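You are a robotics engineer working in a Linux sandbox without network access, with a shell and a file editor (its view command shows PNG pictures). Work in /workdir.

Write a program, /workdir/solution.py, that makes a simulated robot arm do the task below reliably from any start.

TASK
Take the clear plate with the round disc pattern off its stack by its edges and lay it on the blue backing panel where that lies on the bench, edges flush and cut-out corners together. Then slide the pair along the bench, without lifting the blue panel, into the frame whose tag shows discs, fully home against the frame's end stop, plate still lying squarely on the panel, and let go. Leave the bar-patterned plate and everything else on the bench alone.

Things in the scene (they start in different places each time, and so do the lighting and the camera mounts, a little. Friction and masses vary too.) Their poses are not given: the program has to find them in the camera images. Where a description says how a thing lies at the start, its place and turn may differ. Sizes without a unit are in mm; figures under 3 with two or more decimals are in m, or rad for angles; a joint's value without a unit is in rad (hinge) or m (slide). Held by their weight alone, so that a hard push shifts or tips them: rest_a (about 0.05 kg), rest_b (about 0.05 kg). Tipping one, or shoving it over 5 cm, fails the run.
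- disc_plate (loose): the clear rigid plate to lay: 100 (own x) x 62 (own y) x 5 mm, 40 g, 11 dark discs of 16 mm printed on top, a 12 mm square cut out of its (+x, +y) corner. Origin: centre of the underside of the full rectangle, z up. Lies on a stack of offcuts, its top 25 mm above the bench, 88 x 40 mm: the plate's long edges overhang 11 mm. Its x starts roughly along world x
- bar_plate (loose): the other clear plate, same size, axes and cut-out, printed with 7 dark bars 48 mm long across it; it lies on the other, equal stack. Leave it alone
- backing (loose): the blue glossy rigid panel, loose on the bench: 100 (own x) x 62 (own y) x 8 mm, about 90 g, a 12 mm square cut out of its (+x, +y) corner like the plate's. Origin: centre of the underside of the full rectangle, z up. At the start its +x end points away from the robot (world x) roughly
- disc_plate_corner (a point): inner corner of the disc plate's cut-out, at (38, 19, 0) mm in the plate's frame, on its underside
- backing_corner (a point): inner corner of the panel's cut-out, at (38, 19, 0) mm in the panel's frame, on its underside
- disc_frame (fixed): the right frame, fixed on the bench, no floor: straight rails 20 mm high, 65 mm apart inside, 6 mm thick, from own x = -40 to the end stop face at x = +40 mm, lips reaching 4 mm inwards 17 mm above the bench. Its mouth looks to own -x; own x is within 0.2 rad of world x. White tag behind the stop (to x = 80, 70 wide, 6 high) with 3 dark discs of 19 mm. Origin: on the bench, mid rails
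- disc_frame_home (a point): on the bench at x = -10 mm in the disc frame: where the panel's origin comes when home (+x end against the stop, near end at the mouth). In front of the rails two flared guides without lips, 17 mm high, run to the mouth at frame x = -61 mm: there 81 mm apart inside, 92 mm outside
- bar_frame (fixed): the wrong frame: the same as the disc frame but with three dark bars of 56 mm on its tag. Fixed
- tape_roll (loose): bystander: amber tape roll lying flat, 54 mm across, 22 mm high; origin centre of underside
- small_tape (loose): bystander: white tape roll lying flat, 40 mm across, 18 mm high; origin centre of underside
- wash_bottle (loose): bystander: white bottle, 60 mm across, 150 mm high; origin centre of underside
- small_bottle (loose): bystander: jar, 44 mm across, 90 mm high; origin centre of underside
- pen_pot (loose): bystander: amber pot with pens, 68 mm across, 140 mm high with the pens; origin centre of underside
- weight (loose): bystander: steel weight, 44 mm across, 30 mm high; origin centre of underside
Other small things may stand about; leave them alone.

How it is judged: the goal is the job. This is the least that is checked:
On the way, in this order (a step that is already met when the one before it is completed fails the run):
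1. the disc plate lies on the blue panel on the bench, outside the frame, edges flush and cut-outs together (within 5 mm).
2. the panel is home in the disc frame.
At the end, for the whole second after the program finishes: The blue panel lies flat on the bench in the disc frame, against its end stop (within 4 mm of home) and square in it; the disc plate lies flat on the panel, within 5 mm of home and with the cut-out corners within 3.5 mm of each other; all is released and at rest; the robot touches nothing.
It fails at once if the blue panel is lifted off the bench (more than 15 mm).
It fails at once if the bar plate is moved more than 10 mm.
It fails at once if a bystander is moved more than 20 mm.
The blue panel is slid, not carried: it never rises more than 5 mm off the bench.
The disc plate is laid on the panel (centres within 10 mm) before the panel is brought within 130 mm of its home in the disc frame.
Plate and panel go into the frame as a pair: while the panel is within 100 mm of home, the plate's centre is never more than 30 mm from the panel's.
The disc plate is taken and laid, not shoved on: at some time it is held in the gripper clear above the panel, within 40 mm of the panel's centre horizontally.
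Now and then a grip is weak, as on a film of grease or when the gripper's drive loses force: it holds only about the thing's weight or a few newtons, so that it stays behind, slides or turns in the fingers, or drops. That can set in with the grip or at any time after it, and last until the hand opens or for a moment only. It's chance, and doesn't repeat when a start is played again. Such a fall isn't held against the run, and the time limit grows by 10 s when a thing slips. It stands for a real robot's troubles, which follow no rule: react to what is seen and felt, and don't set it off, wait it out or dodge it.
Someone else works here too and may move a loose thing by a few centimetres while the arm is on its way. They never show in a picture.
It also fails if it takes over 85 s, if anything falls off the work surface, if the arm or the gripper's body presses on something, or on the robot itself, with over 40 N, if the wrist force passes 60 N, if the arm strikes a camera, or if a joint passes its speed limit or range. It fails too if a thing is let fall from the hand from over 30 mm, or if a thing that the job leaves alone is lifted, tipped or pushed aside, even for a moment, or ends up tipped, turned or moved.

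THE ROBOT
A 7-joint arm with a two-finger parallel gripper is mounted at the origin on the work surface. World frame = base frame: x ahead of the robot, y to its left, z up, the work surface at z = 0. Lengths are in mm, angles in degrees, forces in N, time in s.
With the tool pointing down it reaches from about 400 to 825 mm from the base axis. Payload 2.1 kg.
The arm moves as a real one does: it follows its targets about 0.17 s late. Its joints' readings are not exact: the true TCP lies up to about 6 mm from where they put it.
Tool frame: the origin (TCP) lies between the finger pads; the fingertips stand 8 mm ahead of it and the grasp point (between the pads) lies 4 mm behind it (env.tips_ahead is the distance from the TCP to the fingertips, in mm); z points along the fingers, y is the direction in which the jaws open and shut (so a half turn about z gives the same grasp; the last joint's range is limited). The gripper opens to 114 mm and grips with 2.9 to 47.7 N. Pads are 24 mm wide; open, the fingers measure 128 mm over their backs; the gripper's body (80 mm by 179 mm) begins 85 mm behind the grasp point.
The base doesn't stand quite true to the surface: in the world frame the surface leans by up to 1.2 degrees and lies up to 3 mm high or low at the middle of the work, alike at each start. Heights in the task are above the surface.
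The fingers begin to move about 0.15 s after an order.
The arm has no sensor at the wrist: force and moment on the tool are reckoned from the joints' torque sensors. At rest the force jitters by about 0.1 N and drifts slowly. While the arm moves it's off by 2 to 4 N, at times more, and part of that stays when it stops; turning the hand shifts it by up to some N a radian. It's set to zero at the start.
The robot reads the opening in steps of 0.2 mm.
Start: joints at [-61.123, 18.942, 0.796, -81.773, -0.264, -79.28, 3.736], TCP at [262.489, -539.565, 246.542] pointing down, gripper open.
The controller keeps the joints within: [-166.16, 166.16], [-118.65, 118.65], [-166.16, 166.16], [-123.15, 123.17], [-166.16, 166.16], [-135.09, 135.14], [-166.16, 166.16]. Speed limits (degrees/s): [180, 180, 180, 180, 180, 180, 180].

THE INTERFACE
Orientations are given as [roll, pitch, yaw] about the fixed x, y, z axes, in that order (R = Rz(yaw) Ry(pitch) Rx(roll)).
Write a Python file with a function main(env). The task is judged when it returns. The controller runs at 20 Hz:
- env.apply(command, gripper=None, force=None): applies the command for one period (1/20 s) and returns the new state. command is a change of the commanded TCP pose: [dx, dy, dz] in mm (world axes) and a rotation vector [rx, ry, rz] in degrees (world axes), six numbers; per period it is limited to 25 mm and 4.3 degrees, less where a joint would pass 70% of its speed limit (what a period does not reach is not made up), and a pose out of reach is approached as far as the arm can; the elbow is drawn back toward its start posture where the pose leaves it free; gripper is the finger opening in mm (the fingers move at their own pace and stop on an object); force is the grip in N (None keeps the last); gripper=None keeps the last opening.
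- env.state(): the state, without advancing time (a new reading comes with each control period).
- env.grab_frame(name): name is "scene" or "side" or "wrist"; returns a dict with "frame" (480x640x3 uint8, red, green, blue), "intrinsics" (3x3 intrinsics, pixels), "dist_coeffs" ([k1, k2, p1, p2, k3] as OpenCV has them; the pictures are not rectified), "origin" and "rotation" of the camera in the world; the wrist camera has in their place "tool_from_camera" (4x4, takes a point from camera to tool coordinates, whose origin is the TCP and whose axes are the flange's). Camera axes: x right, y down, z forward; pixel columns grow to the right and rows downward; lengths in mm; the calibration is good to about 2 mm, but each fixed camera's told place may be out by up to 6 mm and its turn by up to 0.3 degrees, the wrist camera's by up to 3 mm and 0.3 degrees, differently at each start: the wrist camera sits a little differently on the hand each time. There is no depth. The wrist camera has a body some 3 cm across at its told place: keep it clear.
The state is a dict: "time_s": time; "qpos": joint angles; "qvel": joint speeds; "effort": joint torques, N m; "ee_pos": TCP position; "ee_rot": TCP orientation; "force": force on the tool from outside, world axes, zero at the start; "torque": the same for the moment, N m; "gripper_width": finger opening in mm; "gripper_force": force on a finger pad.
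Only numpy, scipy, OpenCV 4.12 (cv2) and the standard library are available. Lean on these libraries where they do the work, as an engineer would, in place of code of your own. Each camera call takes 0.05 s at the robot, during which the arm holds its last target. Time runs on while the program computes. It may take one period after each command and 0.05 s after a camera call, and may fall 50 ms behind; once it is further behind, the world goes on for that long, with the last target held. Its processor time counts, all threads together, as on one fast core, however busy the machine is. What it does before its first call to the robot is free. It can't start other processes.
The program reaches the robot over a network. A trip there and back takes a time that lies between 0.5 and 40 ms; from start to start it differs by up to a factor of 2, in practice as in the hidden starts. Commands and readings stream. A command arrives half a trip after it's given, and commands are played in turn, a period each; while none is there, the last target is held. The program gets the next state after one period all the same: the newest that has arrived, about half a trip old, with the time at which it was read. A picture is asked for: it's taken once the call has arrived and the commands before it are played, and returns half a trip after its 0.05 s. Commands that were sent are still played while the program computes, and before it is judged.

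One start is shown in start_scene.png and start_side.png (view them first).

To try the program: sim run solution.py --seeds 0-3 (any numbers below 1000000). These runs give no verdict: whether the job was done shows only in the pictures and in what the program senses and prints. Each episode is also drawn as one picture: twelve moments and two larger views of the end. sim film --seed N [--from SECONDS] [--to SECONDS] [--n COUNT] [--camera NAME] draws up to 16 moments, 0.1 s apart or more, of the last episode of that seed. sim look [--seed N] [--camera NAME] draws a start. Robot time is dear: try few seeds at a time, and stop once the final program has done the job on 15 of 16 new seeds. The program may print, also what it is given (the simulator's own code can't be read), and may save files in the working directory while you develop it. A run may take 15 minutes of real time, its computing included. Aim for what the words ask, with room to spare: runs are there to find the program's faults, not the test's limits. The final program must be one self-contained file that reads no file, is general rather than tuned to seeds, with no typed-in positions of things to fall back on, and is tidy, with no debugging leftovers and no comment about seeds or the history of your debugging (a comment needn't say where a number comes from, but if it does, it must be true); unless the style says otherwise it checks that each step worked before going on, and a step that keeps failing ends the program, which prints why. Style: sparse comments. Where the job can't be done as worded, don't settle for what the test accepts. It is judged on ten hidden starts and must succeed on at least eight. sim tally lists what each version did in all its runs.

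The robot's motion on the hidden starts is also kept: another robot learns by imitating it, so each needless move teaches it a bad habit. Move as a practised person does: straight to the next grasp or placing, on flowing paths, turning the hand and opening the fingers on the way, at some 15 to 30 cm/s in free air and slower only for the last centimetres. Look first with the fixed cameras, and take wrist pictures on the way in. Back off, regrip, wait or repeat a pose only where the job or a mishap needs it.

View /workdir/start_scene.png

View /workdir/start_side.png

```bash
cd /workdir; ls -la; sim --help; sim run --help; sim look --help; sim film --help; nproc; python3 -V
```

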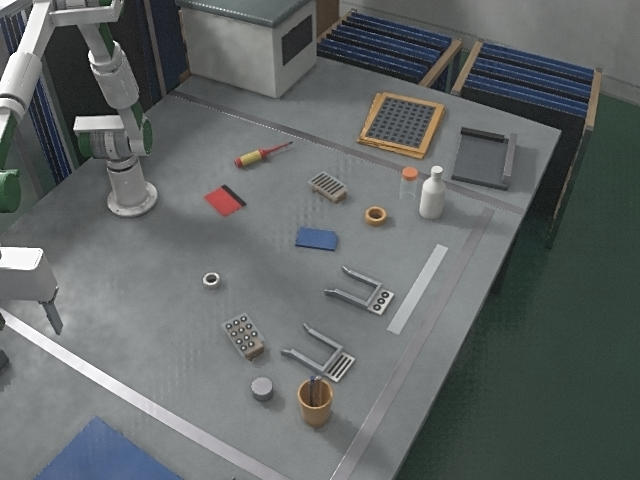

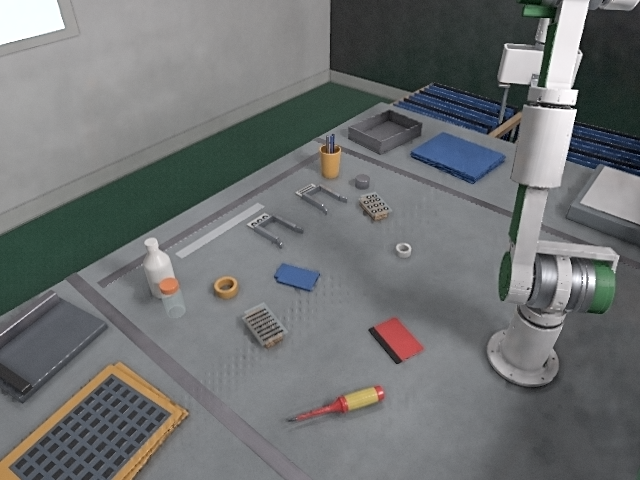

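```text
total 836
drwxr-xr-x  3 agent agent   4096 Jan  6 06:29 .
drwxr-xr-x 23 root  root    4096 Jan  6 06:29 ..
drwxr-xr-x  2 agent agent   4096 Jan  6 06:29 pics
-rw-r--r--  1 agent agent 420342 Jan  1  1970 start_scene.png
-rw-r--r--  1 agent agent 418758 Jan  1  1970 start_side.png
usage: sim [-h] {run,look,film,tally} ...

positional arguments:
  {run,look,film,tally}

options:
  -h, --help            show this help message and exit
usage: sim run [-h] [--seeds SEEDS] [--film] program

positional arguments:
  program

options:
  -h, --help     show this help message and exit
  --seeds SEEDS
  --film
usage: sim look [-h] [--seed SEED] [--camera CAMERA]

options:
  -h, --help       show this help message and exit
  --seed SEED
  --camera CAMERA
usage: sim film [-h] [--seed SEED] [--from START] [--to STOP] [--n N]
                [--camera CAMERA]

options:
  -h, --help       show this help message and exit
  --seed SEED
  --from START
  --to STOP
  --n N
  --camera CAMERA
4
Python 3.13.15
```

```bash
cd /workdir; for s in 0 1 2 3 4 5; do sim look --seed $s; done; sim look --seed 0 --camera wrist; sim look --seed 0 --camera side; ls -la pics; sim tally
```

```text
picture: /workdir/pics/look_1.png
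picture: /workdir/pics/look_2.png
picture: /workdir/pics/look_3.png
picture: /workdir/pics/look_4.png
picture: /workdir/pics/look_5.png
picture: /workdir/pics/look_6.png
picture: /workdir/pics/look_7.png
picture: /workdir/pics/look_8.png
total 3312
drwxr-xr-x 2 agent agent   4096 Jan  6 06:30 .
drwxr-xr-x 3 agent agent   4096 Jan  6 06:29 ..
-rw-r--r-- 1 agent agent 421865 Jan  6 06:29 look_1.png
-rw-r--r-- 1 agent agent 438973 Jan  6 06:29 look_2.png
-rw-r--r-- 1 agent agent 420085 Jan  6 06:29 look_3.png
-rw-r--r-- 1 agent agent 427634 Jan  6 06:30 look_4.png
-rw-r--r-- 1 agent agent 426586 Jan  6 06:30 look_5.png
-rw-r--r-- 1 agent agent 439342 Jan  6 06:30 look_6.png
-rw-r--r-- 1 agent agent 383380 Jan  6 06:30 look_7.png
-rw-r--r-- 1 agent agent 406282 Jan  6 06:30 look_8.png
no runs yet
```

```bash
cd /workdir; python3 -c "
import cv2,numpy as np
I=[cv2.imread(f'pics/look_{i}.png') for i in range(1,9)]
print([i.shape for i in I])
cv2.imwrite('m.png',np.vstack([np.hstack(I[:3]),np.hstack(I[3:6]),np.hstack(I[6:]+[I[0]*0])]))"
```

View /workdir/m.png

```text
[(480, 640, 3), (480, 640, 3), (480, 640, 3), (480, 640, 3), (480, 640, 3), (480, 640, 3), (480, 640, 3), (480, 640, 3)]
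```

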